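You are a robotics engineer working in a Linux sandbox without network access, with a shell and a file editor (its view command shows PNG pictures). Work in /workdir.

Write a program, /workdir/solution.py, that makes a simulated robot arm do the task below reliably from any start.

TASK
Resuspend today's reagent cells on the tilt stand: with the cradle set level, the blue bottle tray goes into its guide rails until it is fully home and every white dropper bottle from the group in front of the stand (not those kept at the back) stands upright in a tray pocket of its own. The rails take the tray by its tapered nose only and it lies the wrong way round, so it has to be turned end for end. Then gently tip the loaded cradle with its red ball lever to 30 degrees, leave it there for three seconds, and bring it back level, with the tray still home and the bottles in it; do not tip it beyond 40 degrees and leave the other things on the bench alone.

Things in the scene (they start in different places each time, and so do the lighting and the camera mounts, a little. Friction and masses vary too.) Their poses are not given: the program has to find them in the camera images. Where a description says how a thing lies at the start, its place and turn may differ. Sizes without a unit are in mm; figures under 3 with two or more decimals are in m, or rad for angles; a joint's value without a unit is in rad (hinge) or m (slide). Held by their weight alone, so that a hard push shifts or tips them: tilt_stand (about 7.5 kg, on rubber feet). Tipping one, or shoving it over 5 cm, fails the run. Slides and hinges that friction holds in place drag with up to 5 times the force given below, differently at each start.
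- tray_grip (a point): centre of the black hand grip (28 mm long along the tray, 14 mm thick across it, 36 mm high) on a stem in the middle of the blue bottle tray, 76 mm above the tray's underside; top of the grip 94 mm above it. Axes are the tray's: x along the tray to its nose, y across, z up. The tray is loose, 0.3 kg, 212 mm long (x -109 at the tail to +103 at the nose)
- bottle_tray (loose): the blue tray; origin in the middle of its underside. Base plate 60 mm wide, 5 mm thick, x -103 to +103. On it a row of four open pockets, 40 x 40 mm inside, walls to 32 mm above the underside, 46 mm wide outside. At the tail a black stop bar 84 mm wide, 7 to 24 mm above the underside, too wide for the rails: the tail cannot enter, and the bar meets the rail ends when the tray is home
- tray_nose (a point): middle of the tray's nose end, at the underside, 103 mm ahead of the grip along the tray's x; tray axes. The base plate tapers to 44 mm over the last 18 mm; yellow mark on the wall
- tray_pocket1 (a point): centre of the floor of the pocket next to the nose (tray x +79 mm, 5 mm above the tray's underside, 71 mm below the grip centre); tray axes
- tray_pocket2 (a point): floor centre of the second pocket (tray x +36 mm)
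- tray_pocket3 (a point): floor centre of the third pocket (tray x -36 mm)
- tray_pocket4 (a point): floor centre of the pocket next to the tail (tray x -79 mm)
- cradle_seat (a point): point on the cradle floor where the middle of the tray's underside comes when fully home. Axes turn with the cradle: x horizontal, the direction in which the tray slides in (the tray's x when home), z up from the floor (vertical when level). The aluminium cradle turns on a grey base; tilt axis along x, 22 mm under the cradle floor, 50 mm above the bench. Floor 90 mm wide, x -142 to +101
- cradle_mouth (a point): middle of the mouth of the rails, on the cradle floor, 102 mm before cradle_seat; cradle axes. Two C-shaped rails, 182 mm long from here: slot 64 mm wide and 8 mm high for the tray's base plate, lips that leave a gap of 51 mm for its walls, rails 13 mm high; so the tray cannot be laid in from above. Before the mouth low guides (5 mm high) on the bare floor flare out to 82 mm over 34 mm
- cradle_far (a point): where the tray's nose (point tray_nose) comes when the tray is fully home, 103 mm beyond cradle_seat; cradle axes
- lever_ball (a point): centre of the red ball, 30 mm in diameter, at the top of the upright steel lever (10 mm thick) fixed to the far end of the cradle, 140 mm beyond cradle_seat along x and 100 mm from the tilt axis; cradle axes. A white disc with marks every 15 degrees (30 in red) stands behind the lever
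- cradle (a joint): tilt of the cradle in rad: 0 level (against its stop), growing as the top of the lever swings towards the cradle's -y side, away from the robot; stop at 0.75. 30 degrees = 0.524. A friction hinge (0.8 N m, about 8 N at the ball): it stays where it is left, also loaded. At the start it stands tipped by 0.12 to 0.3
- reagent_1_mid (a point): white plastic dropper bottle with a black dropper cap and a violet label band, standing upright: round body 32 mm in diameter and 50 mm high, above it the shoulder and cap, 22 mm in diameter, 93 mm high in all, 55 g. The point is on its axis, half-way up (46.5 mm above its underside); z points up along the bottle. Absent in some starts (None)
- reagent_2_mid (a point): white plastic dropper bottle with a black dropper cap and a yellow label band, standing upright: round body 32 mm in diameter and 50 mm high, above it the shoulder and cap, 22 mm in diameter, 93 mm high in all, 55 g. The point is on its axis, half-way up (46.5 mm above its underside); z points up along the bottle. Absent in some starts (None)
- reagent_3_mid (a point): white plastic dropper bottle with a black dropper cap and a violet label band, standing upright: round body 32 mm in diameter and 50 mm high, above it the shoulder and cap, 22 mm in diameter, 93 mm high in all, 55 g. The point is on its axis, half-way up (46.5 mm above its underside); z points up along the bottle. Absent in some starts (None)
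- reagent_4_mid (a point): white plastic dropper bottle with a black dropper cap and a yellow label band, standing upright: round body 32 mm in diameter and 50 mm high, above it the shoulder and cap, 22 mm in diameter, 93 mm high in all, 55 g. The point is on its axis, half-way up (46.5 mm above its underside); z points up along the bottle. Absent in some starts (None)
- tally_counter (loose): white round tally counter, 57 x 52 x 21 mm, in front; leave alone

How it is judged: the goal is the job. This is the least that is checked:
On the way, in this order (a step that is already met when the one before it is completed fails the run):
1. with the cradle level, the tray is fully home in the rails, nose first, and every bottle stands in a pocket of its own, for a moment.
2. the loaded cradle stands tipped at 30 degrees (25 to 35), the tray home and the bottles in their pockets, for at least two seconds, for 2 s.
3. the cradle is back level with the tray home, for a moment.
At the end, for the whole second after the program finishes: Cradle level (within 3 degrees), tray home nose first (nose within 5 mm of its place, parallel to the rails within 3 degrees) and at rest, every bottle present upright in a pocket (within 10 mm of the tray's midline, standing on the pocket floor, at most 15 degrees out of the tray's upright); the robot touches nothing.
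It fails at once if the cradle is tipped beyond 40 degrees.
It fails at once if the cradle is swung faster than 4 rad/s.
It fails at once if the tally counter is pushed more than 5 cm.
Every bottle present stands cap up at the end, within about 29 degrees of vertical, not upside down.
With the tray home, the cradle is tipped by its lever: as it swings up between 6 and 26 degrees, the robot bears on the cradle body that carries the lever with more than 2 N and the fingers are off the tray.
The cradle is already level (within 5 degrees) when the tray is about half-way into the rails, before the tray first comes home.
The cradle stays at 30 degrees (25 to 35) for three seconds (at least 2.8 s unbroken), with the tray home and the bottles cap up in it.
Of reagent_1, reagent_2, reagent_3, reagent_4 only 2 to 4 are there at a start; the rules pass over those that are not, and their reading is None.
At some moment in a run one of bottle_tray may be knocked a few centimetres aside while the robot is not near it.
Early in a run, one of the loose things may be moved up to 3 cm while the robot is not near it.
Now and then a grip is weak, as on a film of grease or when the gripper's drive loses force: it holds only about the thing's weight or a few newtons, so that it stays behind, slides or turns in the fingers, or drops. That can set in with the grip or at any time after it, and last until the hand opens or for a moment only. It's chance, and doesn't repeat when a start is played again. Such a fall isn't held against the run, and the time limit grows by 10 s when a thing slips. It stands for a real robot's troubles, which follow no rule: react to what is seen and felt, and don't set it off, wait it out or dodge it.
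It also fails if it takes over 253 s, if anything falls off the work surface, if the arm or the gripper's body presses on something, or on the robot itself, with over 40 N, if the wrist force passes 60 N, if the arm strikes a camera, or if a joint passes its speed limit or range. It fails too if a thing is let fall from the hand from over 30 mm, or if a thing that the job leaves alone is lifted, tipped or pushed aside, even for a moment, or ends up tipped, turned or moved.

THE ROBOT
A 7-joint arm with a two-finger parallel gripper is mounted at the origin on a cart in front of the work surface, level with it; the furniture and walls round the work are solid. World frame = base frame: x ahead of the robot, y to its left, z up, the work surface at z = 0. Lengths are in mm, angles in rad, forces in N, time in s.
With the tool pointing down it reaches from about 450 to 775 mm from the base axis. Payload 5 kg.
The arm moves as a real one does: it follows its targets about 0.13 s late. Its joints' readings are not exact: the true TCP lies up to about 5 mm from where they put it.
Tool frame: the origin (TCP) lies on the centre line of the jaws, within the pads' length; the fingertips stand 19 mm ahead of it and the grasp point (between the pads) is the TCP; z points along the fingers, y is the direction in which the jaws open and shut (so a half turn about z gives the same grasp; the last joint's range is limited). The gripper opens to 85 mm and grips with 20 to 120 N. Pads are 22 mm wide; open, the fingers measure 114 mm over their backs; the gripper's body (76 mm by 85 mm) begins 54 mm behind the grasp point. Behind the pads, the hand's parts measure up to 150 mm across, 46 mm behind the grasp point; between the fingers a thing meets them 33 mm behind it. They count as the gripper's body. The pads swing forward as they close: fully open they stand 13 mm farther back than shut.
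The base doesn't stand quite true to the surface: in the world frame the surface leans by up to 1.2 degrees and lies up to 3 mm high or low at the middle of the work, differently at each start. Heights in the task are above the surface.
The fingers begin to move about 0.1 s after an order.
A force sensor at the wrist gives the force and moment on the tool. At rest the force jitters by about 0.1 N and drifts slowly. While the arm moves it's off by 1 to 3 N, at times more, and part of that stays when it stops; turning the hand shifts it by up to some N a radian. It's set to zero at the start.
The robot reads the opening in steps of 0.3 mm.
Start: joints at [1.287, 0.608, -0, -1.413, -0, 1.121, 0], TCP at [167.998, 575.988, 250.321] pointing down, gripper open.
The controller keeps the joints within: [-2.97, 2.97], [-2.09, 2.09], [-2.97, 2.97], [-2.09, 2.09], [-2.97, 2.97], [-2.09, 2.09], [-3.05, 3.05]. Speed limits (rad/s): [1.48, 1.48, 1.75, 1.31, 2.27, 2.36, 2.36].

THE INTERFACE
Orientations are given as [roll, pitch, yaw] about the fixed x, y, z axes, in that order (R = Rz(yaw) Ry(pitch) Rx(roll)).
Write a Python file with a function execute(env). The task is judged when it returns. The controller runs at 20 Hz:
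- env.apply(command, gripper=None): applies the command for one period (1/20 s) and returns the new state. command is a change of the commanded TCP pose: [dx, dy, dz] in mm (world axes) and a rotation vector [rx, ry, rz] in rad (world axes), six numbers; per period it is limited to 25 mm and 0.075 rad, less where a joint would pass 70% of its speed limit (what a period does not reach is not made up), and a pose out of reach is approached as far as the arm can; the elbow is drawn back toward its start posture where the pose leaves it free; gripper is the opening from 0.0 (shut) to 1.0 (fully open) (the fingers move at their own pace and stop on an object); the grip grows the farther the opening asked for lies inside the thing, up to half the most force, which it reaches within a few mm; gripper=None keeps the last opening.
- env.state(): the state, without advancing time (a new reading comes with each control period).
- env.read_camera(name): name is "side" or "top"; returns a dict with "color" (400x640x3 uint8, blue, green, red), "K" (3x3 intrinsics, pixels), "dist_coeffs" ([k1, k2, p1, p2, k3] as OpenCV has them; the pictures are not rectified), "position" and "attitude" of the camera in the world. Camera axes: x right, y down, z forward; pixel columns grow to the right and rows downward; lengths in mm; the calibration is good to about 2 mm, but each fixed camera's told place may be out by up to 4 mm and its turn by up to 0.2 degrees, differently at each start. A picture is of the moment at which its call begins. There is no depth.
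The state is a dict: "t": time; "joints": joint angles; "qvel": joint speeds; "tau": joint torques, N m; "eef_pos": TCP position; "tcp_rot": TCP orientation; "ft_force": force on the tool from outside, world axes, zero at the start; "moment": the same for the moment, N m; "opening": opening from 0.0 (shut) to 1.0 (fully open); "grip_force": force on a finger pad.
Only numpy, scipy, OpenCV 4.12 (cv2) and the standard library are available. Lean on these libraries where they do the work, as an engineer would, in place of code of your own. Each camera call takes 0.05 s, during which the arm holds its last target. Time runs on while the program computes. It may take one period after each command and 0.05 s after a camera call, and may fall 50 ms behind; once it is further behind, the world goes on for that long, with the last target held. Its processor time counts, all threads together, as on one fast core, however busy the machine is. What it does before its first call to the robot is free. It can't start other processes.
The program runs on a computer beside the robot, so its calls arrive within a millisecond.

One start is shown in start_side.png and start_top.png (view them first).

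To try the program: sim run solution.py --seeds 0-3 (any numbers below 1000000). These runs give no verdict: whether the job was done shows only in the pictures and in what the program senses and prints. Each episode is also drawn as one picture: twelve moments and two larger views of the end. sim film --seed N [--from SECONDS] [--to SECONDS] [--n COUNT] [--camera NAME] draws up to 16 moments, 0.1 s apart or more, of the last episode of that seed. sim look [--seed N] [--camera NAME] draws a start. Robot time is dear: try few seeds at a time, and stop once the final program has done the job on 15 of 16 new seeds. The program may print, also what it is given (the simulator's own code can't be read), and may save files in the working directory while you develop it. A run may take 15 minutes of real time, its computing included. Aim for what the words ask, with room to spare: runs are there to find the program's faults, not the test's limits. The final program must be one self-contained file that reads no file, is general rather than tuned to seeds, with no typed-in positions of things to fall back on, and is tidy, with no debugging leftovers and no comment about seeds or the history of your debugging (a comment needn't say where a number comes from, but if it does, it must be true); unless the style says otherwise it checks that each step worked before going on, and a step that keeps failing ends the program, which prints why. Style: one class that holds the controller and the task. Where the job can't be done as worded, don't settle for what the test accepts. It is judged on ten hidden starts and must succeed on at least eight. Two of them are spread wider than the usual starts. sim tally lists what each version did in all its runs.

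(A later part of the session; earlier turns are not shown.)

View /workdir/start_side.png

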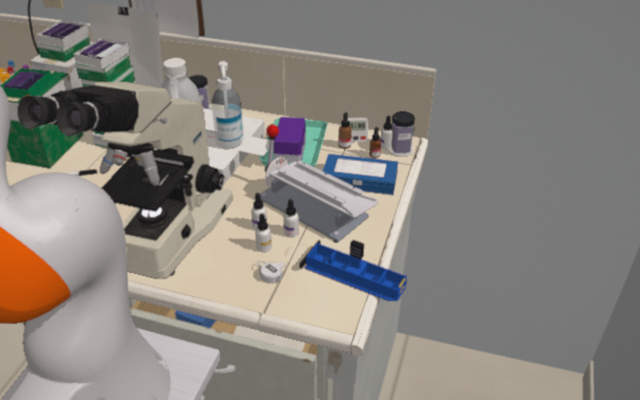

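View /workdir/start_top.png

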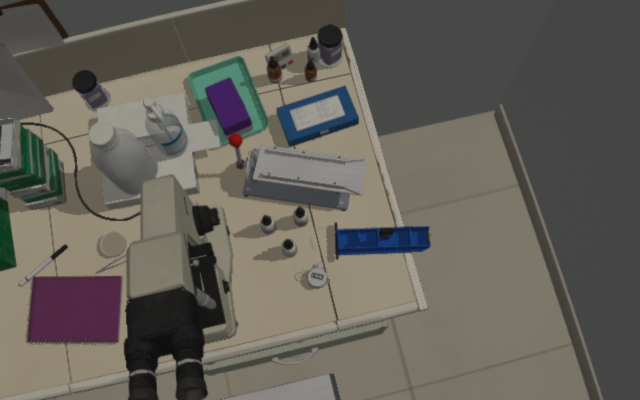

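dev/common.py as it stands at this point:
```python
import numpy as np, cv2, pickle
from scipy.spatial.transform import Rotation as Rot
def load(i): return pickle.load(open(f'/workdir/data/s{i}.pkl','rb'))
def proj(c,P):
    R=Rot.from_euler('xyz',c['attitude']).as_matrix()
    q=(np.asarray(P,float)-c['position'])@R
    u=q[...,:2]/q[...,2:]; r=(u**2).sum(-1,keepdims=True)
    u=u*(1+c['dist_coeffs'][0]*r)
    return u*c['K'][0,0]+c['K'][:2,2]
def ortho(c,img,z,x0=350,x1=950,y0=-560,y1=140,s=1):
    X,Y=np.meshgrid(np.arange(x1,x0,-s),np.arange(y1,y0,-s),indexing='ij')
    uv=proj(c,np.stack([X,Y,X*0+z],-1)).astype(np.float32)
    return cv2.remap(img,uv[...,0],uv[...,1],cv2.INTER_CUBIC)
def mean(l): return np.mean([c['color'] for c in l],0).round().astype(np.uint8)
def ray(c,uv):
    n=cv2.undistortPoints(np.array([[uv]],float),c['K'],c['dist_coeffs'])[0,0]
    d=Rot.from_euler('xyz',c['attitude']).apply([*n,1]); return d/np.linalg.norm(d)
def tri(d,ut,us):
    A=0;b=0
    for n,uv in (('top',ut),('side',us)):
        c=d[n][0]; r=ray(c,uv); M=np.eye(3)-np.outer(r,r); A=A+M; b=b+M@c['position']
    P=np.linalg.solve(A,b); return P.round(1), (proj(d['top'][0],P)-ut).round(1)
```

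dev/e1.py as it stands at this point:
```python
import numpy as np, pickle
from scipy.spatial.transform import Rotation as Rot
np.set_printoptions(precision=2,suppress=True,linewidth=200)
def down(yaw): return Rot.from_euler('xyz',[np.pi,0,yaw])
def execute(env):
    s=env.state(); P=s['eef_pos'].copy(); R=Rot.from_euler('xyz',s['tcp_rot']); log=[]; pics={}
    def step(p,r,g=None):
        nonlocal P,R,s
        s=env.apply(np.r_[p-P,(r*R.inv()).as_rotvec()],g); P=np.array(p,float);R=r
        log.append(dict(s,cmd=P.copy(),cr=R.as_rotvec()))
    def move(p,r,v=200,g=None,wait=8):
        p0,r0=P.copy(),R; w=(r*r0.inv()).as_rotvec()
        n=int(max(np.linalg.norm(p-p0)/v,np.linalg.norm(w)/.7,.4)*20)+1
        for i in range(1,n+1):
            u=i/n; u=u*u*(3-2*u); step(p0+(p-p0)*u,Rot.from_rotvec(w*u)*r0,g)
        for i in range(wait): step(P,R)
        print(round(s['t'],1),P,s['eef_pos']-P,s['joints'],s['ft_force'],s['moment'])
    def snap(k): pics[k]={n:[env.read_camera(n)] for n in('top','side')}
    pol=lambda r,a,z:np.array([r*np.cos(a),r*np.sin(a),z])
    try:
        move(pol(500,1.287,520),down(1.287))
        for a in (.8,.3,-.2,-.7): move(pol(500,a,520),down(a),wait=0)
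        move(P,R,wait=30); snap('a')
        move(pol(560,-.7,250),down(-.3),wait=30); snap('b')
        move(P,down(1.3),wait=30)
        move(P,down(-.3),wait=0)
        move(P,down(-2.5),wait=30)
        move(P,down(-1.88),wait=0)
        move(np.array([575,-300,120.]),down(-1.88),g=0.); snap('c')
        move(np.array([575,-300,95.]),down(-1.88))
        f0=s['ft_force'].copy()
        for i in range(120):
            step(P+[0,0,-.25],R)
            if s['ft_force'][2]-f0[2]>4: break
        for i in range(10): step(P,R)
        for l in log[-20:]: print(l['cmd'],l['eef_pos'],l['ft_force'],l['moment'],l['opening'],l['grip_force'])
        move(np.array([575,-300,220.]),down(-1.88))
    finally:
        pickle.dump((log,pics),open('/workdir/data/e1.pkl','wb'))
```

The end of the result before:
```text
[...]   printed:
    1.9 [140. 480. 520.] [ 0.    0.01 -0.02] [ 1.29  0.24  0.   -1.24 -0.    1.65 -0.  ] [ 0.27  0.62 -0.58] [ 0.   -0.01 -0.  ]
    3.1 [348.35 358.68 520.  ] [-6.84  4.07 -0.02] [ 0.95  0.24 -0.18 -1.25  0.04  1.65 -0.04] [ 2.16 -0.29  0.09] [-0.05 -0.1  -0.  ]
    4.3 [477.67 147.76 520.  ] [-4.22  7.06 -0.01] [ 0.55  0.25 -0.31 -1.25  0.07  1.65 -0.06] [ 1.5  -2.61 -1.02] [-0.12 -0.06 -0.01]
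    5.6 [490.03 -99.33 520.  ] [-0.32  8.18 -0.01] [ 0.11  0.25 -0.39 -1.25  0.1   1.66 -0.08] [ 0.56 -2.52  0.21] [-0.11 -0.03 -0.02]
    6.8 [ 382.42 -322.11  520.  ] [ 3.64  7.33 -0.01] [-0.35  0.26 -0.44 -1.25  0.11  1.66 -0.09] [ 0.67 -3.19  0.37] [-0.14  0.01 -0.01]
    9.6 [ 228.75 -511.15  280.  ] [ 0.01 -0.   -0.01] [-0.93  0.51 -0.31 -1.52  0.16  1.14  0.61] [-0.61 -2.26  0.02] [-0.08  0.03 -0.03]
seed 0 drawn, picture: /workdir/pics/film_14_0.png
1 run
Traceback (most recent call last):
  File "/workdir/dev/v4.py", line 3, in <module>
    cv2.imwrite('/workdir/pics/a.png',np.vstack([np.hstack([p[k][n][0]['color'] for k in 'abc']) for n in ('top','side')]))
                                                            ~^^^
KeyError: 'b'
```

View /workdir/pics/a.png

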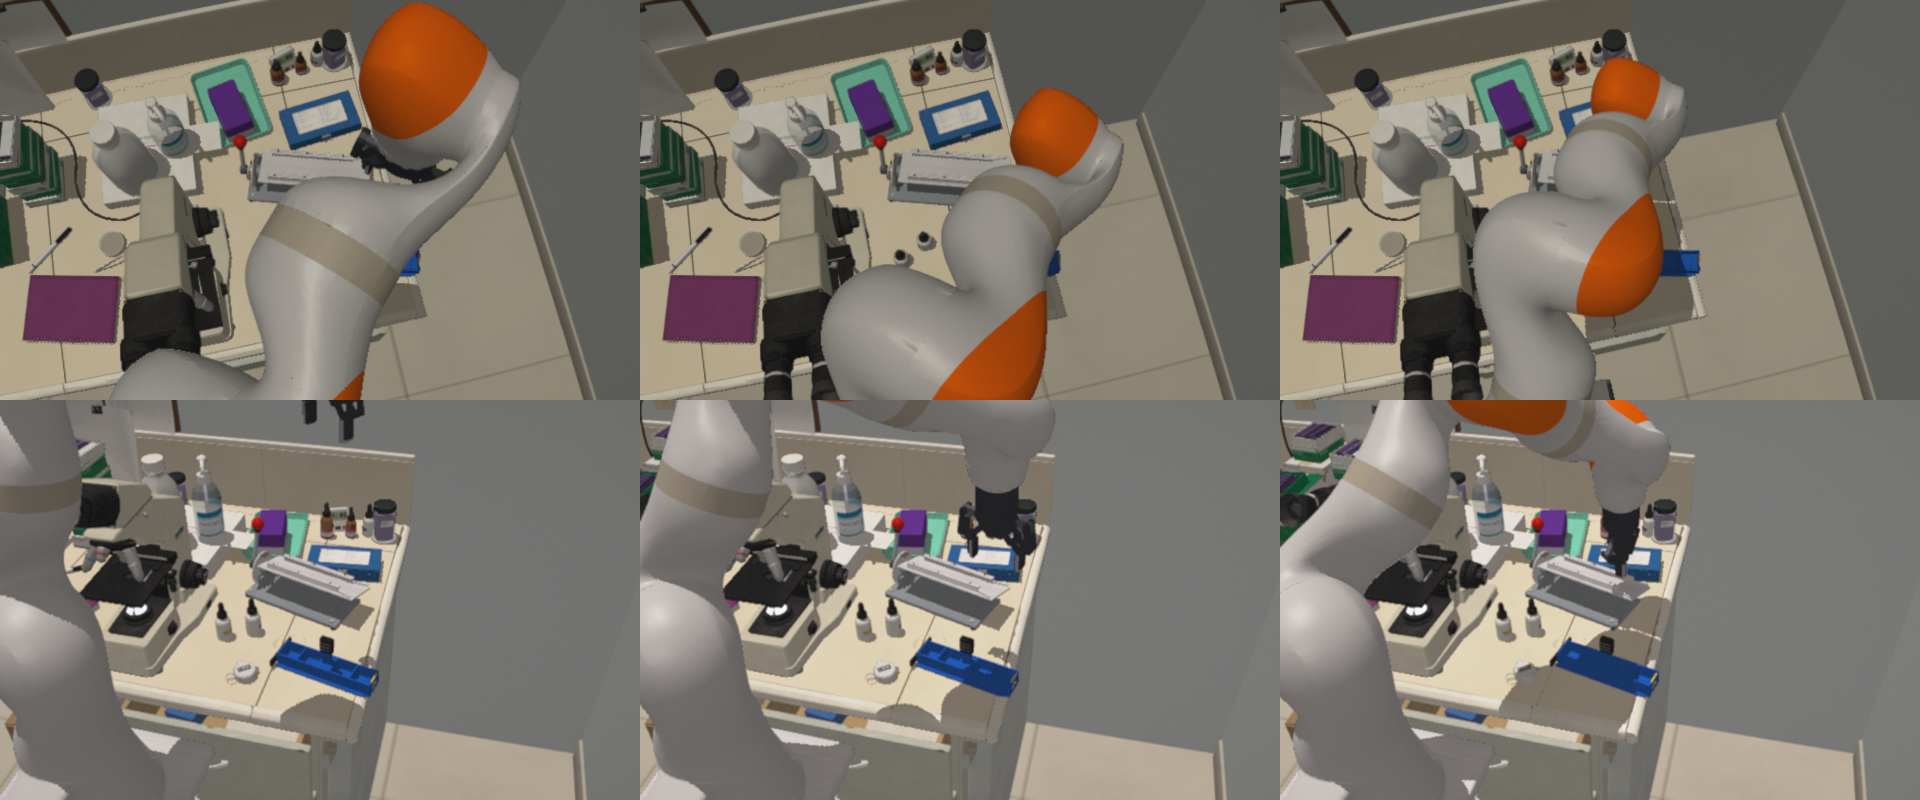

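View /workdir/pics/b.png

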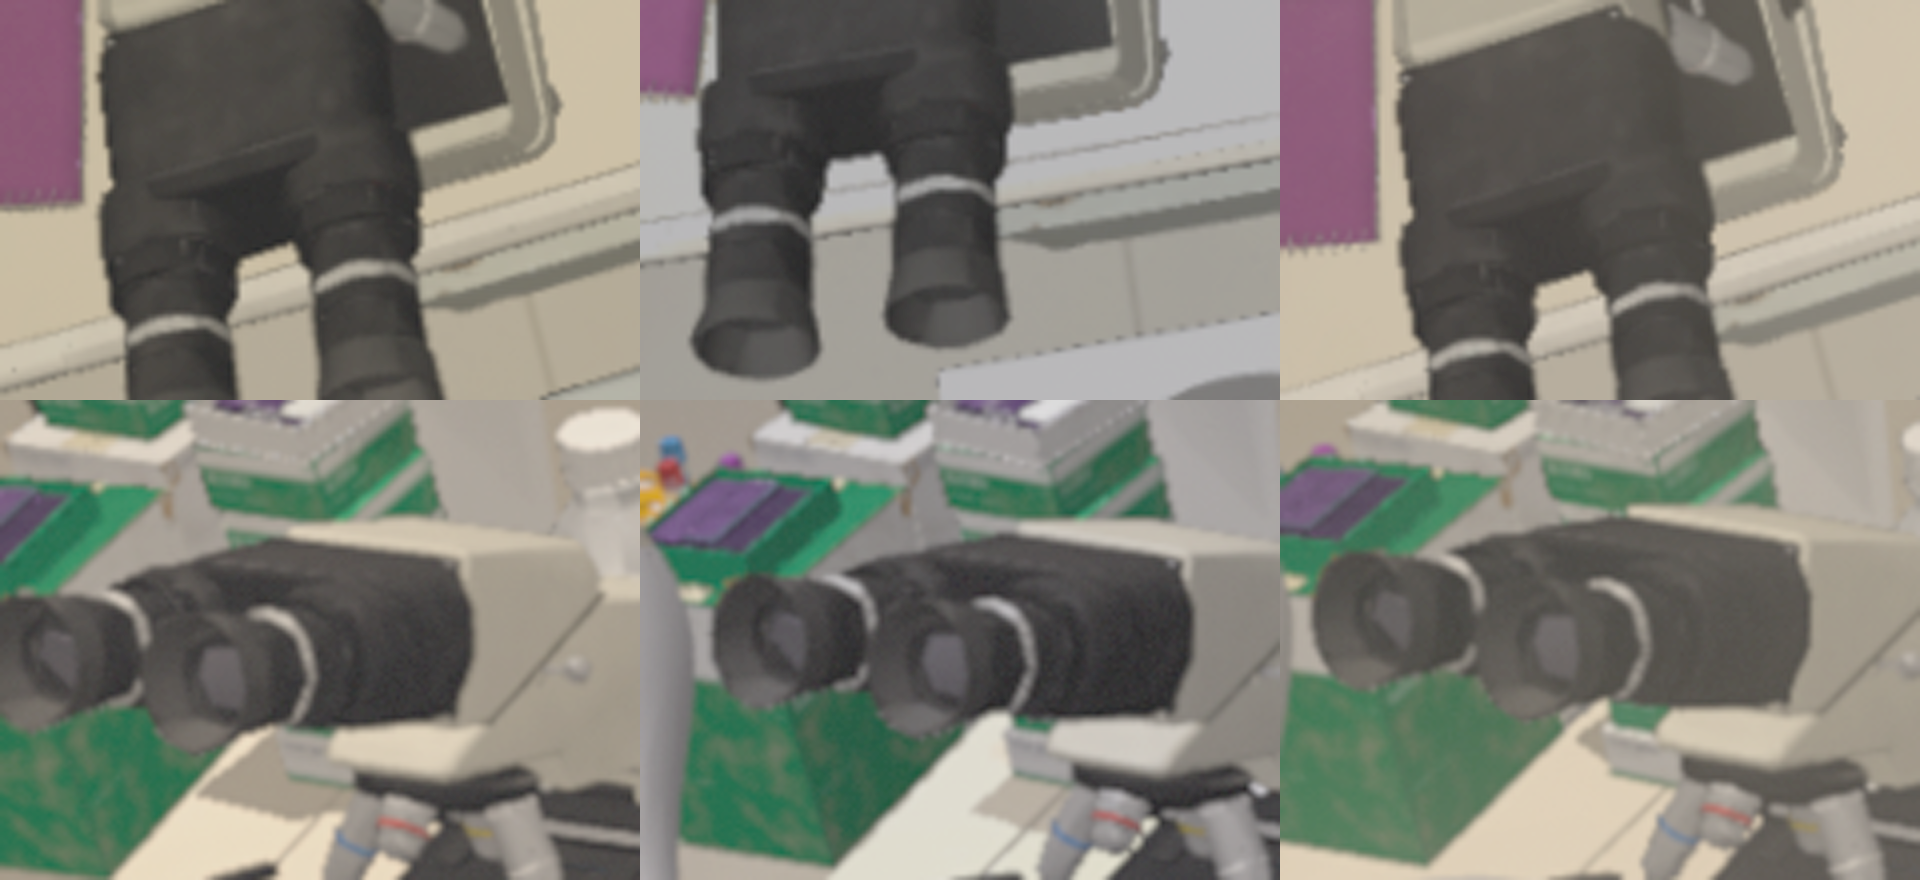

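```bash
cd /workdir/dev; cat > v6.py <<'E'
from common import *
np.set_printoptions(precision=3,suppress=True,linewidth=200)
log,p=pickle.load(open('/workdir/data/e1.pkl','rb'))
for l in log[-16:]: print(l['t'],l['eef_pos'],l['joints'],l['tau'][:4])
d=load(6)
for n,a,b in [('R',(947,317),(932,678)),('L',(756,349),(773,637)),('ringR',(945,205),(983,658))]:
    print(n,tri(d,(np.array(a)-[640,0]+.5)/4-.5+[90,300],(np.array(b)-[640,400]+.5)/4-.5+[0,40]))
cv2.imwrite('/workdir/pics/a.png',np.hstack([p['a'][n][0]['color'] for n in ('top','side')]))
E
python3 v6.py; cp ../data/e1.pkl ../data/e2.pkl
```

View /workdir/pics/a.png

View /workdir/pics/film_14_0.png

```text
11.2 [ 482.442 -374.739  228.232] [-0.585  0.658 -0.117 -1.395  0.08   1.094  1.165] [ -1.508 -58.709  -3.109  24.522]
11.25 [ 494.517 -368.206  225.766] [-0.568  0.673 -0.113 -1.376  0.079  1.097  1.187] [ -1.759 -59.734  -3.139  24.442]
11.3 [ 506.32  -361.812  223.352] [-0.552  0.688 -0.108 -1.356  0.077  1.102  1.209] [ -2.014 -60.789  -3.146  24.347]
11.35 [ 517.808 -355.593  220.997] [-0.537  0.703 -0.104 -1.336  0.075  1.107  1.229] [ -2.249 -61.864  -3.172  24.237]
11.4 [ 528.923 -349.571  218.732] [-0.523  0.718 -0.101 -1.315  0.074  1.112  1.249] [ -2.493 -62.954  -3.194  24.128]
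11.45 [ 539.618 -343.761  216.53 ] [-0.509  0.733 -0.097 -1.294  0.072  1.118  1.267] [ -2.718 -64.051  -3.192  23.991]
11.5 [ 549.849 -338.207  214.429] [-0.496  0.748 -0.094 -1.273  0.071  1.123  1.284] [ -2.932 -65.151  -3.208  23.842]
11.55 [ 559.578 -332.92   212.437] [-0.484  0.763 -0.091 -1.252  0.069  1.13   1.301] [ -3.135 -66.243  -3.213  23.677]
11.6 [ 568.723 -327.947  210.546] [-0.473  0.777 -0.088 -1.232  0.068  1.136  1.316] [ -3.356 -67.328  -3.22   23.507]
11.65 [ 577.271 -323.29   208.786] [-0.462  0.79  -0.085 -1.212  0.066  1.142  1.33 ] [ -3.561 -68.405  -3.227  23.317]
11.7 [ 585.161 -318.999  207.167] [-0.453  0.803 -0.083 -1.193  0.065  1.148  1.342] [ -3.764 -69.438  -3.233  23.108]
11.75 [ 592.348 -315.07   205.685] [-0.445  0.815 -0.08  -1.175  0.064  1.154  1.354] [ -3.958 -70.435  -3.24   22.898]
11.8 [ 598.771 -311.559  204.353] [-0.437  0.826 -0.078 -1.158  0.063  1.16   1.364] [ -4.168 -71.387  -3.247  22.659]
11.85 [ 604.413 -308.489  203.256] [-0.431  0.836 -0.076 -1.143  0.061  1.165  1.373] [ -4.364 -72.283  -3.24   22.337]
11.9 [ 609.176 -305.861  202.209] [-0.426  0.844 -0.074 -1.13   0.06   1.169  1.381] [ -4.574 -73.31   -3.275  22.24 ]
11.95 [ 613.035 -303.756  201.402] [-0.422  0.851 -0.072 -1.12   0.059  1.173  1.387] [ -2.669 -72.36   -3.405  22.034]
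R (array([159.1,  38.4, 457.2]), array([ 1.1, -1. ]))
L (array([158.8, 108.2, 464.3]), array([ 1.3, -1.3]))
ringR (array([198.8,  40.8, 442.2]), array([-0.9,  0.9]))
```

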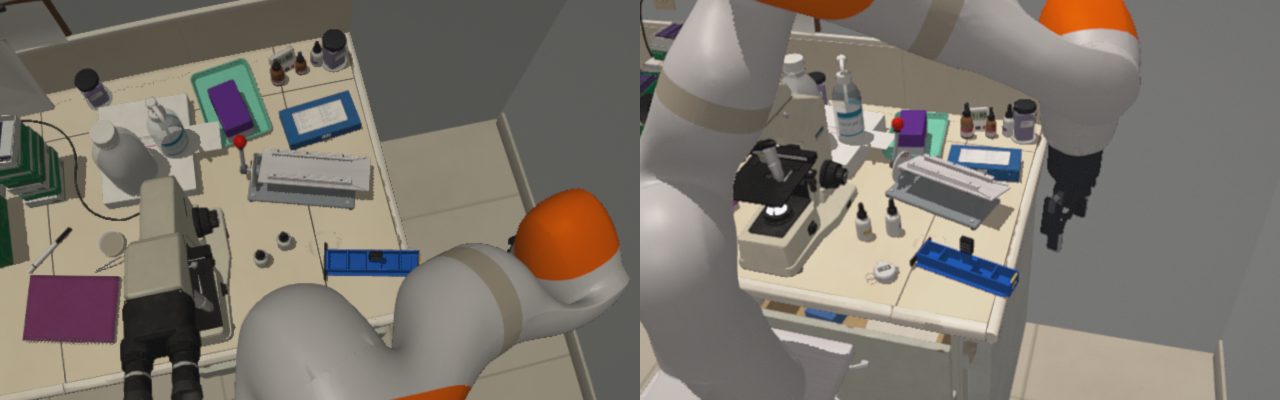

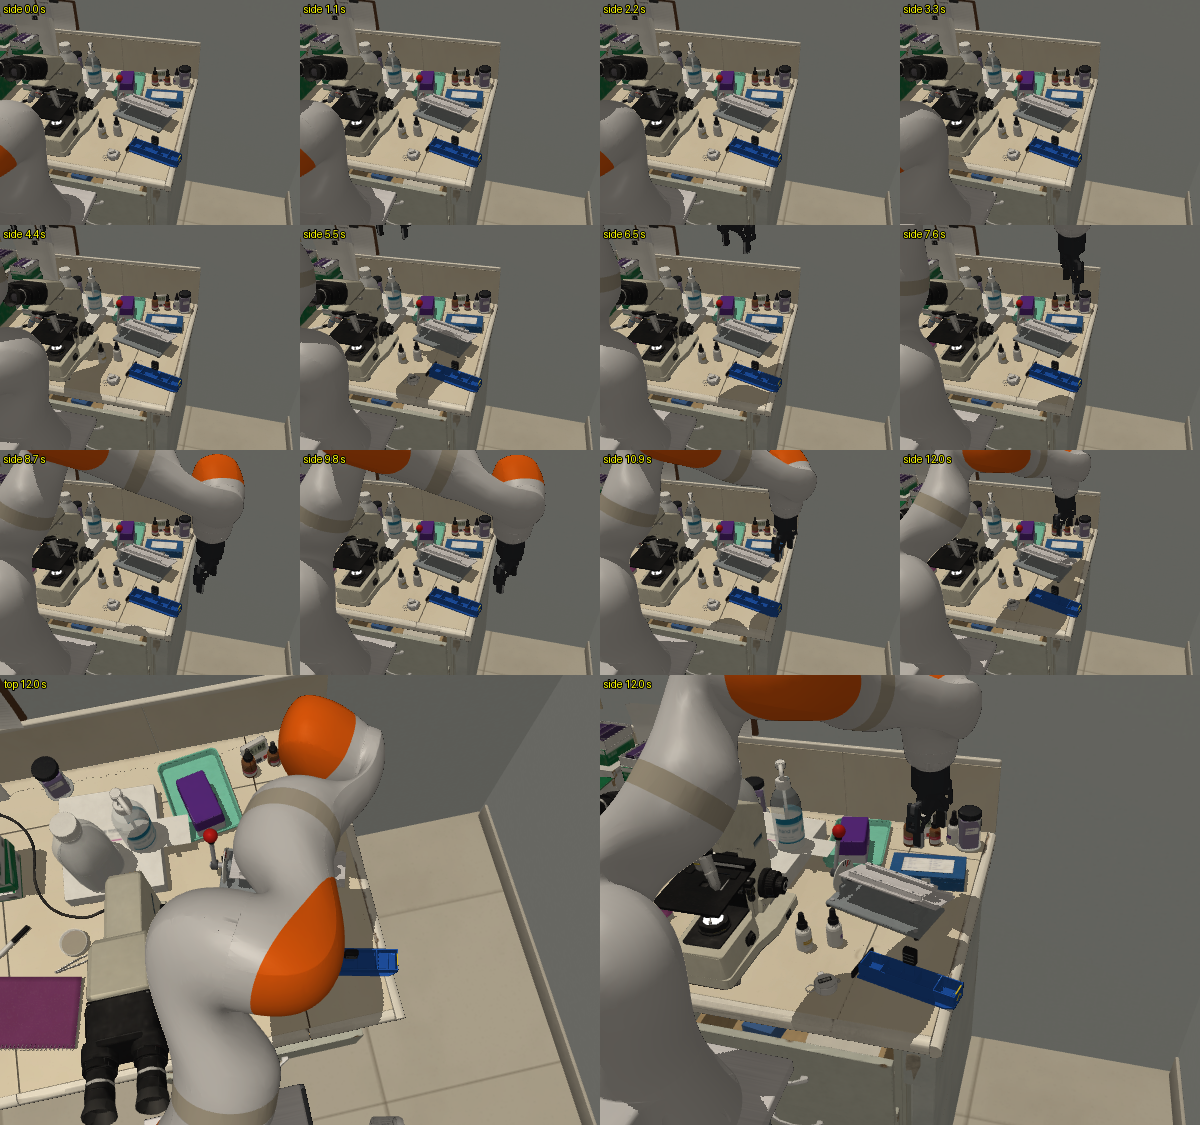

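```bash
cd /workdir/dev; cat > kin.py <<'E'
import numpy as np
from scipy.spatial.transform import Rotation as Rot
AX=np.array([[0,0,1],[0,1,0],[0,0,1],[0,-1,0],[0,0,1],[0,1,0],[0,0,1.]]); L=[360,0,420,0,400,0,280.3]
def fk(q):
    R=np.eye(3);p=np.zeros(3);A=[];O=[]
    for a,l,t in zip(AX,L,q):
        A.append(R@a);O.append(p); R=R@Rot.from_rotvec(a*t).as_matrix(); p=p+R[:,2]*l
    A=np.array(A);O=np.array(O)
    J=np.vstack([np.cross(A,p-O).T/1000,A.T])
    return p,R,J,O
E
cat > v7.py <<'E'
from common import *; from kin import *
np.set_printoptions(precision=4,suppress=True,linewidth=200)
log,p=pickle.load(open('/workdir/data/e2.pkl','rb'))
for a,b in list(zip(log,log[1:]))[::3]:
    q=(a['joints']+b['joints'])/2; dq=b['joints']-a['joints']
    P,R,J,O=fk(q); n=np.linalg.svd(J)[2][-1]; n*=np.sign(n[2])
    print(round(a['t'],2),round(np.abs(fk(a['joints'])[0]-a['eef_pos']).max(),2),q[2].round(3),n, (n@dq).round(5), ((n@dq)/(n[2]*q[2])).round(4))
E
python3 v7.py
```

```text
0.05 0.1 0.0 [-0.4625  0.      0.7023 -0.     -0.4452 -0.      0.3078] -1e-05 -8.6524
0.2 0.1 0.0 [-0.4663  0.      0.7054  0.     -0.4385 -0.      0.3044] 0.0 0.0691
0.35 0.1 0.0 [-0.4781  0.      0.7149  0.     -0.4175  0.      0.2932] -0.0 -0.2206
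0.5 0.1 0.0 [-0.4963  0.      0.7288  0.     -0.3838 -0.      0.2744] 1e-05 3.0162
0.65 0.1 -0.0 [-0.5176 -0.      0.7433  0.     -0.3421  0.      0.2501] -1e-05 1.8372
0.8 0.1 -0.0 [-0.5387 -0.      0.7556 -0.     -0.2984  0.      0.2234] 1e-05 -2.7953
0.95 0.1 -0.0 [-0.5569 -0.      0.7641 -0.     -0.2586  0.      0.1979] 1e-05 -2.3078
1.1 0.1 -0.0 [-0.5708 -0.      0.7691  0.     -0.2268  0.      0.1767] 0.0 -0.121
1.25 0.1 -0.0 [-0.5799 -0.      0.7718 -0.     -0.2048  0.      0.1615] 1e-05 -1.257
1.4 0.1 -0.0 [-0.5847 -0.      0.7732  0.     -0.1923  0.      0.1526] 0.0 -1.2604
1.55 0.1 -0.0 [-0.5863 -0.      0.7737 -0.     -0.188   0.      0.1495] -0.0 0.9281
1.7 0.1 -0.0 [-0.5864 -0.      0.7738  0.     -0.1874  0.      0.1491] 1e-05 -4.6032
1.85 0.1 -0.0 [-0.5865 -0.      0.7738  0.     -0.1873  0.      0.1491] 5e-05 -29.2587
2.0 0.1 -0.003 [-0.5876 -0.0004  0.7735 -0.     -0.1858 -0.0001  0.1482] 5e-05 -0.0252
2.15 0.1 -0.017 [-0.5926 -0.0023  0.772   0.     -0.179  -0.0006  0.1443] 0.0003 -0.0231
2.3 0.1 -0.043 [-0.5996 -0.0056  0.7698  0.     -0.1693 -0.0013  0.1385] 0.0009 -0.0274
2.45 0.1 -0.076 [-0.6049 -0.0097  0.768  -0.     -0.1619 -0.0021  0.134 ] 0.00161 -0.0276
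2.6 0.1 -0.112 [-0.6056 -0.0141  0.7677 -0.     -0.1607 -0.0031  0.1334] 0.00242 -0.0282
2.75 0.1 -0.144 [-0.6013 -0.0188  0.7691  0.     -0.1666 -0.0042  0.1373] 0.00317 -0.0285
2.9 0.1 -0.169 [-0.5936 -0.023   0.7714  0.     -0.1769 -0.0055  0.1438] 0.00375 -0.0287
3.05 0.1 -0.182 [-0.5863 -0.0258  0.7735 -0.     -0.1867 -0.0065  0.1496] 0.00412 -0.0292
3.2 0.1 -0.182 [-0.5837 -0.0261  0.7742  0.     -0.1903 -0.0067  0.1517] 0.00417 -0.0296
3.35 0.1 -0.184 [-0.5871 -0.0259  0.7732  0.     -0.1856 -0.0065  0.149 ] 0.00419 -0.0295
3.5 0.1 -0.197 [-0.594  -0.0268  0.7712 -0.     -0.1763 -0.0064  0.1436] 0.00448 -0.0294
3.65 0.1 -0.221 [-0.6    -0.0288  0.7692  0.     -0.1678 -0.0065  0.1387] 0.00497 -0.0293
3.8 0.1 -0.249 [-0.602  -0.0321  0.7685 -0.     -0.1648 -0.0071  0.1371] 0.00558 -0.0292
3.95 0.1 -0.276 [-0.5984 -0.0364  0.7695  0.     -0.1695 -0.0082  0.1404] 0.0062 -0.0292
4.1 0.1 -0.298 [-0.5904 -0.0411  0.7717  0.     -0.18   -0.0098  0.1471] 0.00668 -0.0291
4.25 0.1 -0.309 [-0.5817 -0.0446  0.7741  0.     -0.1915 -0.0113  0.1541] 0.00697 -0.0292
4.4 0.1 -0.306 [-0.577  -0.0451  0.7753 -0.     -0.1977 -0.0118  0.1576] 0.00702 -0.0296
4.55 0.1 -0.298 [-0.579  -0.0436  0.7748 -0.     -0.1951 -0.0113  0.156 ] 0.00683 -0.0296
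4.7 0.1 -0.302 [-0.5856 -0.0427  0.7731 -0.     -0.1864 -0.0105  0.151 ] 0.00688 -0.0295
4.85 0.1 -0.316 [-0.5925 -0.043   0.771  -0.     -0.1769 -0.0101  0.1455] 0.00715 -0.0293
5.0 0.1 -0.337 [-0.5961 -0.045   0.7699  0.     -0.1718 -0.0102  0.1428] 0.00761 -0.0293
5.15 0.1 -0.36 [-0.594  -0.0485  0.7703  0.     -0.1742 -0.0111  0.1446] 0.00809 -0.0292
5.3 0.1 -0.379 [-0.5868 -0.0532  0.7722  0.     -0.1835 -0.0127  0.1507] 0.00851 -0.0291
5.45 0.1 -0.389 [-0.5776 -0.0572  0.7744  0.     -0.1955 -0.0145  0.158 ] 0.00876 -0.0291
5.6 0.1 -0.387 [-0.5711 -0.0585  0.776  -0.     -0.2038 -0.0155  0.1627] 0.00881 -0.0293
5.75 0.1 -0.374 [-0.5715 -0.0565  0.776   0.     -0.2036 -0.015   0.1622] 0.00859 -0.0296
5.9 0.1 -0.37 [-0.5776 -0.0543  0.7746  0.     -0.1958 -0.0139  0.1578] 0.00837 -0.0292
6.05 0.1 -0.377 [-0.5852 -0.0533  0.7726 -0.     -0.1857 -0.0129  0.152 ] 0.00854 -0.0293
6.2 0.1 -0.393 [-0.5904 -0.0539  0.7711 -0.     -0.1785 -0.0125  0.1479] 0.00885 -0.0293
6.35 0.1 -0.412 [-0.5903 -0.0566  0.771   0.     -0.1783 -0.0131  0.1482] 0.00927 -0.0292
6.5 0.1 -0.43 [-0.5845 -0.0608  0.7724  0.     -0.1857 -0.0146  0.1531] 0.00964 -0.029
6.65 0.1 -0.44 [-0.5752 -0.0652  0.7745 -0.     -0.1974 -0.0165  0.1604] 0.00989 -0.029
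6.8 0.1 -0.439 [-0.5673 -0.0674  0.7763  0.     -0.2075 -0.018   0.1661] 0.00992 -0.0291
6.95 0.1 -0.426 [-0.5655 -0.0659  0.7767 -0.     -0.2103 -0.0178  0.1673] 0.00976 -0.0295
7.1 0.1 -0.412 [-0.5686 -0.0636  0.7754 -0.     -0.2084 -0.0172  0.1664] 0.0094 -0.0295
7.25 0.1 -0.407 [-0.5726 -0.0632  0.7727 -0.     -0.2073 -0.017   0.167 ] 0.00918 -0.0292
7.4 0.1 -0.41 [-0.5748 -0.0653  0.7691  0.     -0.2104 -0.0179  0.1709] 0.00935 -0.0296
7.55 0.1 -0.42 [-0.573  -0.07    0.7651  0.     -0.2205 -0.0202  0.1797] 0.00956 -0.0298
7.7 0.1 -0.432 [-0.566  -0.0772  0.7604  0.     -0.2392 -0.0243  0.1942] 0.00987 -0.0301
7.85 0.1 -0.444 [-0.5536 -0.0864  0.7541 -0.     -0.2661 -0.0305  0.2137] 0.01021 -0.0305
8.0 0.1 -0.453 [-0.5372 -0.0962  0.7456 -0.     -0.2986 -0.0386  0.2358] 0.01054 -0.0312
8.15 0.1 -0.458 [-0.5191 -0.1047  0.7353 -0.     -0.3322 -0.0475  0.2574] 0.01079 -0.032
8.3 0.1 -0.457 [-0.5024 -0.1105  0.7247  0.     -0.3623 -0.0557  0.2755] 0.01093 -0.033
8.45 0.1 -0.449 [-0.4897 -0.1127  0.7159 -0.     -0.3849 -0.0613  0.2882] 0.01099 -0.0342
8.6 0.1 -0.434 [-0.4837 -0.1109  0.711   0.     -0.3969 -0.0629  0.2946] 0.01076 -0.0348
8.75 0.1 -0.414 [-0.4844 -0.1058  0.7104  0.     -0.3983 -0.0605  0.2952] 0.01038 -0.0353
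8.9 0.1 -0.393 [-0.4872 -0.0999  0.7112 -0.     -0.3964 -0.0569  0.294 ] 0.00985 -0.0352
9.05 0.1 -0.372 [-0.4899 -0.0942  0.7121 -0.     -0.3942 -0.0535  0.2927] 0.00935 -0.0353
9.2 0.1 -0.353 [-0.4924 -0.0889  0.7129  0.     -0.3923 -0.0503  0.2915] 0.00887 -0.0352
9.35 0.1 -0.334 [-0.4946 -0.0839  0.7136  0.     -0.3905 -0.0473  0.2904] 0.0084 -0.0352
9.5 0.1 -0.317 [-0.4966 -0.0792  0.7143 -0.     -0.3889 -0.0445  0.2895] 0.00797 -0.0352
9.75 0.1 -0.296 [-0.4988 -0.0736  0.715   0.     -0.3871 -0.0412  0.2883] 0.00368 -0.0174
9.9 0.1 -0.283 [-0.5001 -0.0703  0.715   0.     -0.3863 -0.0393  0.288 ] 0.0066 -0.0327
10.05 0.1 -0.265 [-0.5017 -0.0657  0.7145 -0.     -0.386  -0.0368  0.2884] 0.00666 -0.0352
10.2 0.1 -0.245 [-0.5027 -0.0607  0.7131 -0.     -0.3872 -0.0342  0.2898] 0.00622 -0.0357
10.35 0.1 -0.223 [-0.5019 -0.0556  0.711   0.     -0.391  -0.0318  0.2926] 0.00572 -0.036
10.5 0.1 -0.201 [-0.4985 -0.0507  0.708  -0.     -0.3984 -0.0297  0.2967] 0.00521 -0.0365
10.65 0.1 -0.18 [-0.4918 -0.0459  0.7042  0.     -0.4098 -0.0278  0.3022] 0.00473 -0.0373
10.8 0.1 -0.159 [-0.4815 -0.0414  0.6999  0.     -0.4251 -0.0263  0.3085] 0.00428 -0.0384
10.95 0.1 -0.141 [-0.4679 -0.0373  0.6953 -0.     -0.4436 -0.0249  0.3145] 0.00387 -0.0395
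11.1 0.1 -0.124 [-0.4513 -0.0335  0.6908  0.     -0.4642 -0.0236  0.3192] 0.00347 -0.0404
11.25 0.1 -0.11 [-0.4328 -0.0302  0.6871  0.     -0.4855 -0.0223  0.3217] 0.00317 -0.0418
11.4 0.1 -0.099 [-0.4134 -0.0272  0.6844 -0.     -0.5062 -0.0211  0.3215] 0.00286 -0.0424
11.55 0.1 -0.089 [-0.3943 -0.0246  0.6828  0.     -0.525  -0.0198  0.3187] 0.00263 -0.0432
11.7 0.1 -0.081 [-0.3771 -0.0223  0.6824  0.     -0.541  -0.0185  0.3142] 0.00242 -0.0436
11.85 0.1 -0.075 [-0.3635 -0.0203  0.6825  0.     -0.5529 -0.0173  0.3094] 0.00223 -0.0435
```

```bash
cd /workdir/dev; cat > v8.py <<'E'
from common import *; from kin import *
np.set_printoptions(precision=4,suppress=True,linewidth=200)
log,p=pickle.load(open('/workdir/data/e2.pkl','rb'))
q0=np.array([1.287,.608,0,-1.413,0,1.121,0]);A=[];B=[]
for a,b in list(zip(log,log[1:]))[:-3]:
    if 9.55<a['t']<10.1: continue
    q=(a['joints']+b['joints'])/2; dq=b['joints']-a['joints']
    P,R,J,O=fk(q); n=np.linalg.svd(J)[2][-1]; n*=np.sign(n[2])
    A.append(n*(q0-q));B.append(n@dq)
A=np.array(A);B=np.array(B)
w=np.linalg.lstsq(A,B)[0];print(w,np.std(A@w-B),np.std(B))
E
python3 v8.py
```

```text
[-0.0002  0.0222  0.0302 -0.      0.0172 -0.038   0.0001] 4.413764966371178e-05 0.003736320065563102
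```

```bash
cd /workdir; python3 - <<'E'
s=open('dev/e1.py').read().replace('e1.pkl','e3.pkl')
a=s.index("        move(pol(500,1.287,520)"); b=s.index("    finally")
s=s[:a]+'''        A=1.45
        def tl(yaw,side,rad=0): return Rot.from_rotvec(side*pol(1,A,0))*Rot.from_rotvec(rad*pol(1,A+np.pi/2,0))*down(yaw)
        move(pol(600,A,300),down(A),wait=0)
        move(P,tl(A,.5),wait=60)
        move(P,tl(A,.9),wait=60)
        move(P,tl(A,.7,-.5),wait=60)
        move(P,tl(A+1.5,0),wait=0)
        move(P,tl(A+2.9,0),wait=40)
        for k in range(4): move(P,tl(A+3.05+.15*k,0),wait=20)
        print(np.min([l['joints'][6] for l in log]).round(5)*1000, s['tcp_rot'], R.as_euler('xyz'))
'''+s[b:]
open('dev/e3.py','w').write(s)
E
sim run dev/e3.py --seeds 0; cd dev; cat > v8.py <<'E'
from common import *; from kin import *
np.set_printoptions(precision=4,suppress=True,linewidth=200)
q0=np.array([1.287,.608,0,-1.413,0,1.121,0]);A=[];B=[]
for f in ('e2','e3'):
  log,p=pickle.load(open(f'/workdir/data/{f}.pkl','rb'))
  for a,b in list(zip(log,log[1:]))[:-3]:
    if 9.55<a['t']<10.1 or abs(a['joints'][6])>2.5: continue
    q=(a['joints']+b['joints'])/2; dq=b['joints']-a['joints']
    P,R,J,O=fk(q); n=np.linalg.svd(J)[2][-1]; n*=np.sign(n[2])
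    A.append(n*(q0-q));B.append(n@dq)
A=np.array(A);B=np.array(B)
for c in ([0,1,2,3,4,5,6],[2],[2,4],[1,2,4,5]):
    w=np.linalg.lstsq(A[:,c],B)[0];print(c,w,np.std(A[:,c]@w-B),np.std(B))
for l in log[::10]: print(round(l['t'],2),l['joints'],l['eef_pos']-l['cmd'])
E
python3 v8.py
```

```text
seed 0: stopped at 23.37 s: the arm or the gripper's body pressed on something with over 40 N (arm upper2 on microscope_c20) (23.37 s)
  peaks (forces smoothed over 0.04 s; joint_speed as a share of its limit): {'wrist_N': 2.79, 'joint_speed': 0.68}
  printed:
    0.6 [ 72.3  595.63 300.  ] [13.62 -2.48 -7.09] [ 1.4   0.57  0.04 -1.37 -0.03  1.21  0.02] [-2.73  1.    0.07] [ 0.03  0.13 -0.  ]
    4.3 [ 72.3  595.63 300.  ] [ 0.01 -0.    0.  ] [ 1.09  0.64  0.23 -1.34  0.37  1.29 -0.3 ] [-0.05  0.46 -0.34] [-0.06 -0.52 -0.01]
    7.9 [ 72.3  595.63 300.  ] [ 0. -0.  0.] [ 0.87  0.79  0.39 -1.32  0.59  1.4  -0.47] [-0.52  0.05 -0.09] [-0.12 -0.85 -0.01]
    11.7 [ 72.3  595.63 300.  ] [0.01 0.   0.  ] [ 0.78  0.48  0.44 -1.81  0.89  0.75 -0.75] [-0.33 -0.22  0.35] [-0.59 -0.54  0.  ]
    14.3 [ 72.3  595.63 300.  ] [-0.08 -0.01 -0.01] [ 1.28  0.57  0.26 -1.35 -0.14  1.23 -1.39] [-1.72 -0.97 -0.18] [-0.02  0.04 -0.01]
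    18.4 [ 72.3  595.63 300.  ] [-0.01 -0.    0.  ] [ 1.32  0.57  0.2  -1.35 -0.11  1.23 -2.82] [-0.57 -2.18 -0.57] [-0.06  0.02 -0.02]
    19.8 [ 72.3  595.63 300.  ] [-0. -0.  0.] [ 1.3   0.57  0.22 -1.35 -0.13  1.23 -2.96] [-0.06 -2.3  -0.18] [-0.08 -0.   -0.02]
    21.2 [ 72.3  595.63 300.  ] [-0.   -0.01  0.01] [ 1.18  0.59  0.41 -1.35 -0.24  1.24 -3.04] [ 0.08 -2.48 -0.39] [-0.08 -0.   -0.01]
    22.7 [ 72.3  595.63 300.  ] [-0. -0. -0.] [ 0.99  0.67  0.75 -1.35 -0.45  1.29 -3.05] [-0.21 -2.02 -0.06] [-0.07  0.   -0.03]
seed 0 drawn, picture: /workdir/pics/film_15_0.png
1 run
[0, 1, 2, 3, 4, 5, 6] [-0.0003  0.0188  0.0275  0.      0.0267  0.0245  0.0007] 8.661320977638191e-05 0.004605382269809997
[2] [0.0145] 0.002636875849240422 0.004605382269809997
[2, 4] [0.0272 0.026 ] 0.0006461404780588503 0.004605382269809997
[1, 2, 4, 5] [-0.0021  0.0269  0.0264  0.0187] 0.00012233057199201547 0.004605382269809997
0.05 [ 1.2871  0.6078  0.     -1.4132 -0.      1.1207  0.    ] [ 2.1255 -0.4485 -1.1344]
0.55 [ 1.3977  0.5658  0.0446 -1.3664 -0.0253  1.2096  0.0174] [13.6155 -2.4772 -7.0897]
1.05 [ 1.2492  0.5828  0.1288 -1.3506  0.1952  1.2444 -0.1581] [-0.2604 -0.3484 -0.6413]
1.55 [ 1.099   0.6333  0.2076 -1.3418  0.3836  1.2909 -0.3054] [ 0.0875 -0.0283 -0.0674]
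2.05 [ 1.0951  0.6339  0.2132 -1.3417  0.3815  1.2905 -0.3042] [-0.0086 -0.0015 -0.0038]
2.55 [ 1.0925  0.6343  0.2175 -1.3417  0.379   1.2898 -0.3026] [ 0.0028 -0.0069 -0.0033]
3.05 [ 1.0902  0.6346  0.221  -1.3417  0.3769  1.2893 -0.3012] [ 0.0046 -0.004  -0.0018]
3.55 [ 1.0884  0.6348  0.224  -1.3417  0.3752  1.2889 -0.3001] [-0.0024 -0.0056 -0.0051]
4.05 [ 1.0869  0.635   0.2264 -1.3417  0.3737  1.2885 -0.2991] [-0.0058 -0.0068 -0.0088]
4.55 [ 1.0531  0.6527  0.2469 -1.3385  0.4148  1.3039 -0.3308] [-0.45   -0.0089 -0.0411]
5.05 [ 0.8909  0.7787  0.3504 -1.3159  0.6168  1.4038 -0.479 ] [ 0.1641 -0.0772 -0.3231]
5.55 [ 0.8825  0.7827  0.3627 -1.3153  0.6138  1.4032 -0.4777] [-0.0021 -0.0033  0.0037]
6.05 [ 0.8775  0.7841  0.3714 -1.3153  0.6083  1.4009 -0.4744] [ 0.0094  0.0002 -0.0096]
6.55 [ 0.8733  0.7852  0.3786 -1.3153  0.6037  1.3991 -0.4716] [ 0.0015 -0.0046 -0.0036]
7.05 [ 0.8698  0.7862  0.3846 -1.3153  0.5999  1.3975 -0.4693] [ 0.0054 -0.0005  0.0037]
7.55 [ 0.867   0.787   0.3896 -1.3153  0.5967  1.3962 -0.4673] [-0.0056 -0.0027 -0.0005]
8.05 [ 0.8625  0.7814  0.3939 -1.325   0.5968  1.3831 -0.4695] [-0.012   0.0634 -0.1133]
8.55 [ 0.7861  0.5536  0.4329 -1.6808  0.7677  0.9198 -0.6458] [-0.8068  0.8367  0.5695]
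9.05 [ 0.7585  0.4833  0.4659 -1.8048  0.8773  0.7404 -0.7461] [-0.0217 -0.0064  0.012 ]
9.55 [ 0.7623  0.4823  0.4609 -1.805   0.8806  0.7417 -0.7483] [-0.0007 -0.0037 -0.0066]
10.05 [ 0.7658  0.4815  0.4563 -1.805   0.8833  0.7432 -0.7501] [-0.0025  0.0003  0.0049]
10.55 [ 0.769   0.4808  0.452  -1.805   0.8858  0.7445 -0.7518] [-0.0005 -0.0049 -0.0028]
11.05 [ 0.7719  0.4801  0.4482 -1.805   0.8881  0.7457 -0.7532] [ 0.0006 -0.0015  0.0025]
11.55 [ 0.7746  0.4795  0.4447 -1.805   0.8901  0.7468 -0.7545] [-0.0016 -0.0008  0.0074]
12.05 [ 0.7863  0.4835  0.4349 -1.7867  0.8571  0.7675 -0.7588] [-0.0419 -0.0198  0.0009]
12.55 [ 0.8554  0.515   0.398  -1.6615  0.6395  0.8989 -0.8041] [-0.2329  0.0513  0.044 ]
13.05 [ 0.9744  0.5598  0.3643 -1.489   0.3491  1.0776 -0.9389] [-0.2492 -0.0429 -0.0923]
13.55 [ 1.115   0.5852  0.3326 -1.3728  0.0823  1.2036 -1.1439] [-0.1233 -0.0872 -0.162 ]
14.05 [ 1.2331  0.5807  0.2913 -1.3487 -0.0998  1.2369 -1.3297] [-0.0641 -0.0338 -0.0694]
14.55 [ 1.2905  0.572   0.2465 -1.3541 -0.1403  1.2327 -1.4147] [-0.0353 -0.0033  0.005 ]
15.05 [ 1.2834  0.5729  0.2578 -1.3542 -0.1474  1.2332 -1.6879] [-0.0057 -0.0023  0.0028]
15.55 [ 1.2513  0.5779  0.3083 -1.3544 -0.1768  1.236  -2.1639] [-0.0052 -0.0057 -0.0086]
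16.05 [ 1.2301  0.5817  0.3417 -1.3546 -0.1963  1.2382 -2.6041] [ 0.0011 -0.0035  0.0021]
16.55 [ 1.2468  0.5785  0.3152 -1.3546 -0.1807  1.2362 -2.7755] [ 0.0088 -0.0034 -0.0016]
17.05 [ 1.2744  0.574   0.2718 -1.3546 -0.1553  1.2334 -2.794 ] [-0.0004 -0.006  -0.0033]
17.55 [ 1.2956  0.571   0.2386 -1.3546 -0.1361  1.2316 -2.807 ] [ 0.0045 -0.0032 -0.0001]
18.05 [ 1.3123  0.5689  0.2126 -1.3546 -0.1211  1.2304 -2.8173] [-0.0013 -0.006   0.004 ]
18.55 [ 1.323   0.5677  0.1958 -1.3546 -0.1115  1.2297 -2.8437] [ 0.0412 -0.0144  0.0064]
19.05 [ 1.3051  0.5697  0.2237 -1.3546 -0.1275  1.2309 -2.962 ] [ 0.0163 -0.0068  0.0002]
19.55 [ 1.3049  0.5698  0.224  -1.3546 -0.1276  1.2309 -2.9628] [-0.0006  0.0003  0.0073]
20.05 [ 1.2899  0.5718  0.2476 -1.3546 -0.1413  1.2321 -2.9902] [-0.0444 -0.0126 -0.0166]
20.55 [ 1.1852  0.5915  0.4135 -1.3547 -0.2389  1.2441 -3.037 ] [ 0.0329 -0.0128 -0.0199]
21.05 [ 1.1848  0.5915  0.4143 -1.3547 -0.2394  1.2441 -3.0371] [-0.0064 -0.0004  0.0015]
21.55 [ 1.1093  0.6147  0.54   -1.3547 -0.3172  1.2588 -3.0423] [-0.2653 -0.1785 -0.483 ]
22.05 [ 0.9918  0.6662  0.7467 -1.3547 -0.4519  1.2924 -3.0466] [ 0.004  -0.0034 -0.0124]
22.55 [ 0.9916  0.6664  0.7471 -1.3547 -0.4522  1.2925 -3.0466] [-0.0048 -0.0005 -0.0002]
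23.05 [ 0.9068  0.7283  0.9194 -1.3547 -0.5758  1.3362 -3.0482] [-0.4258 -0.2666 -0.6147]
```

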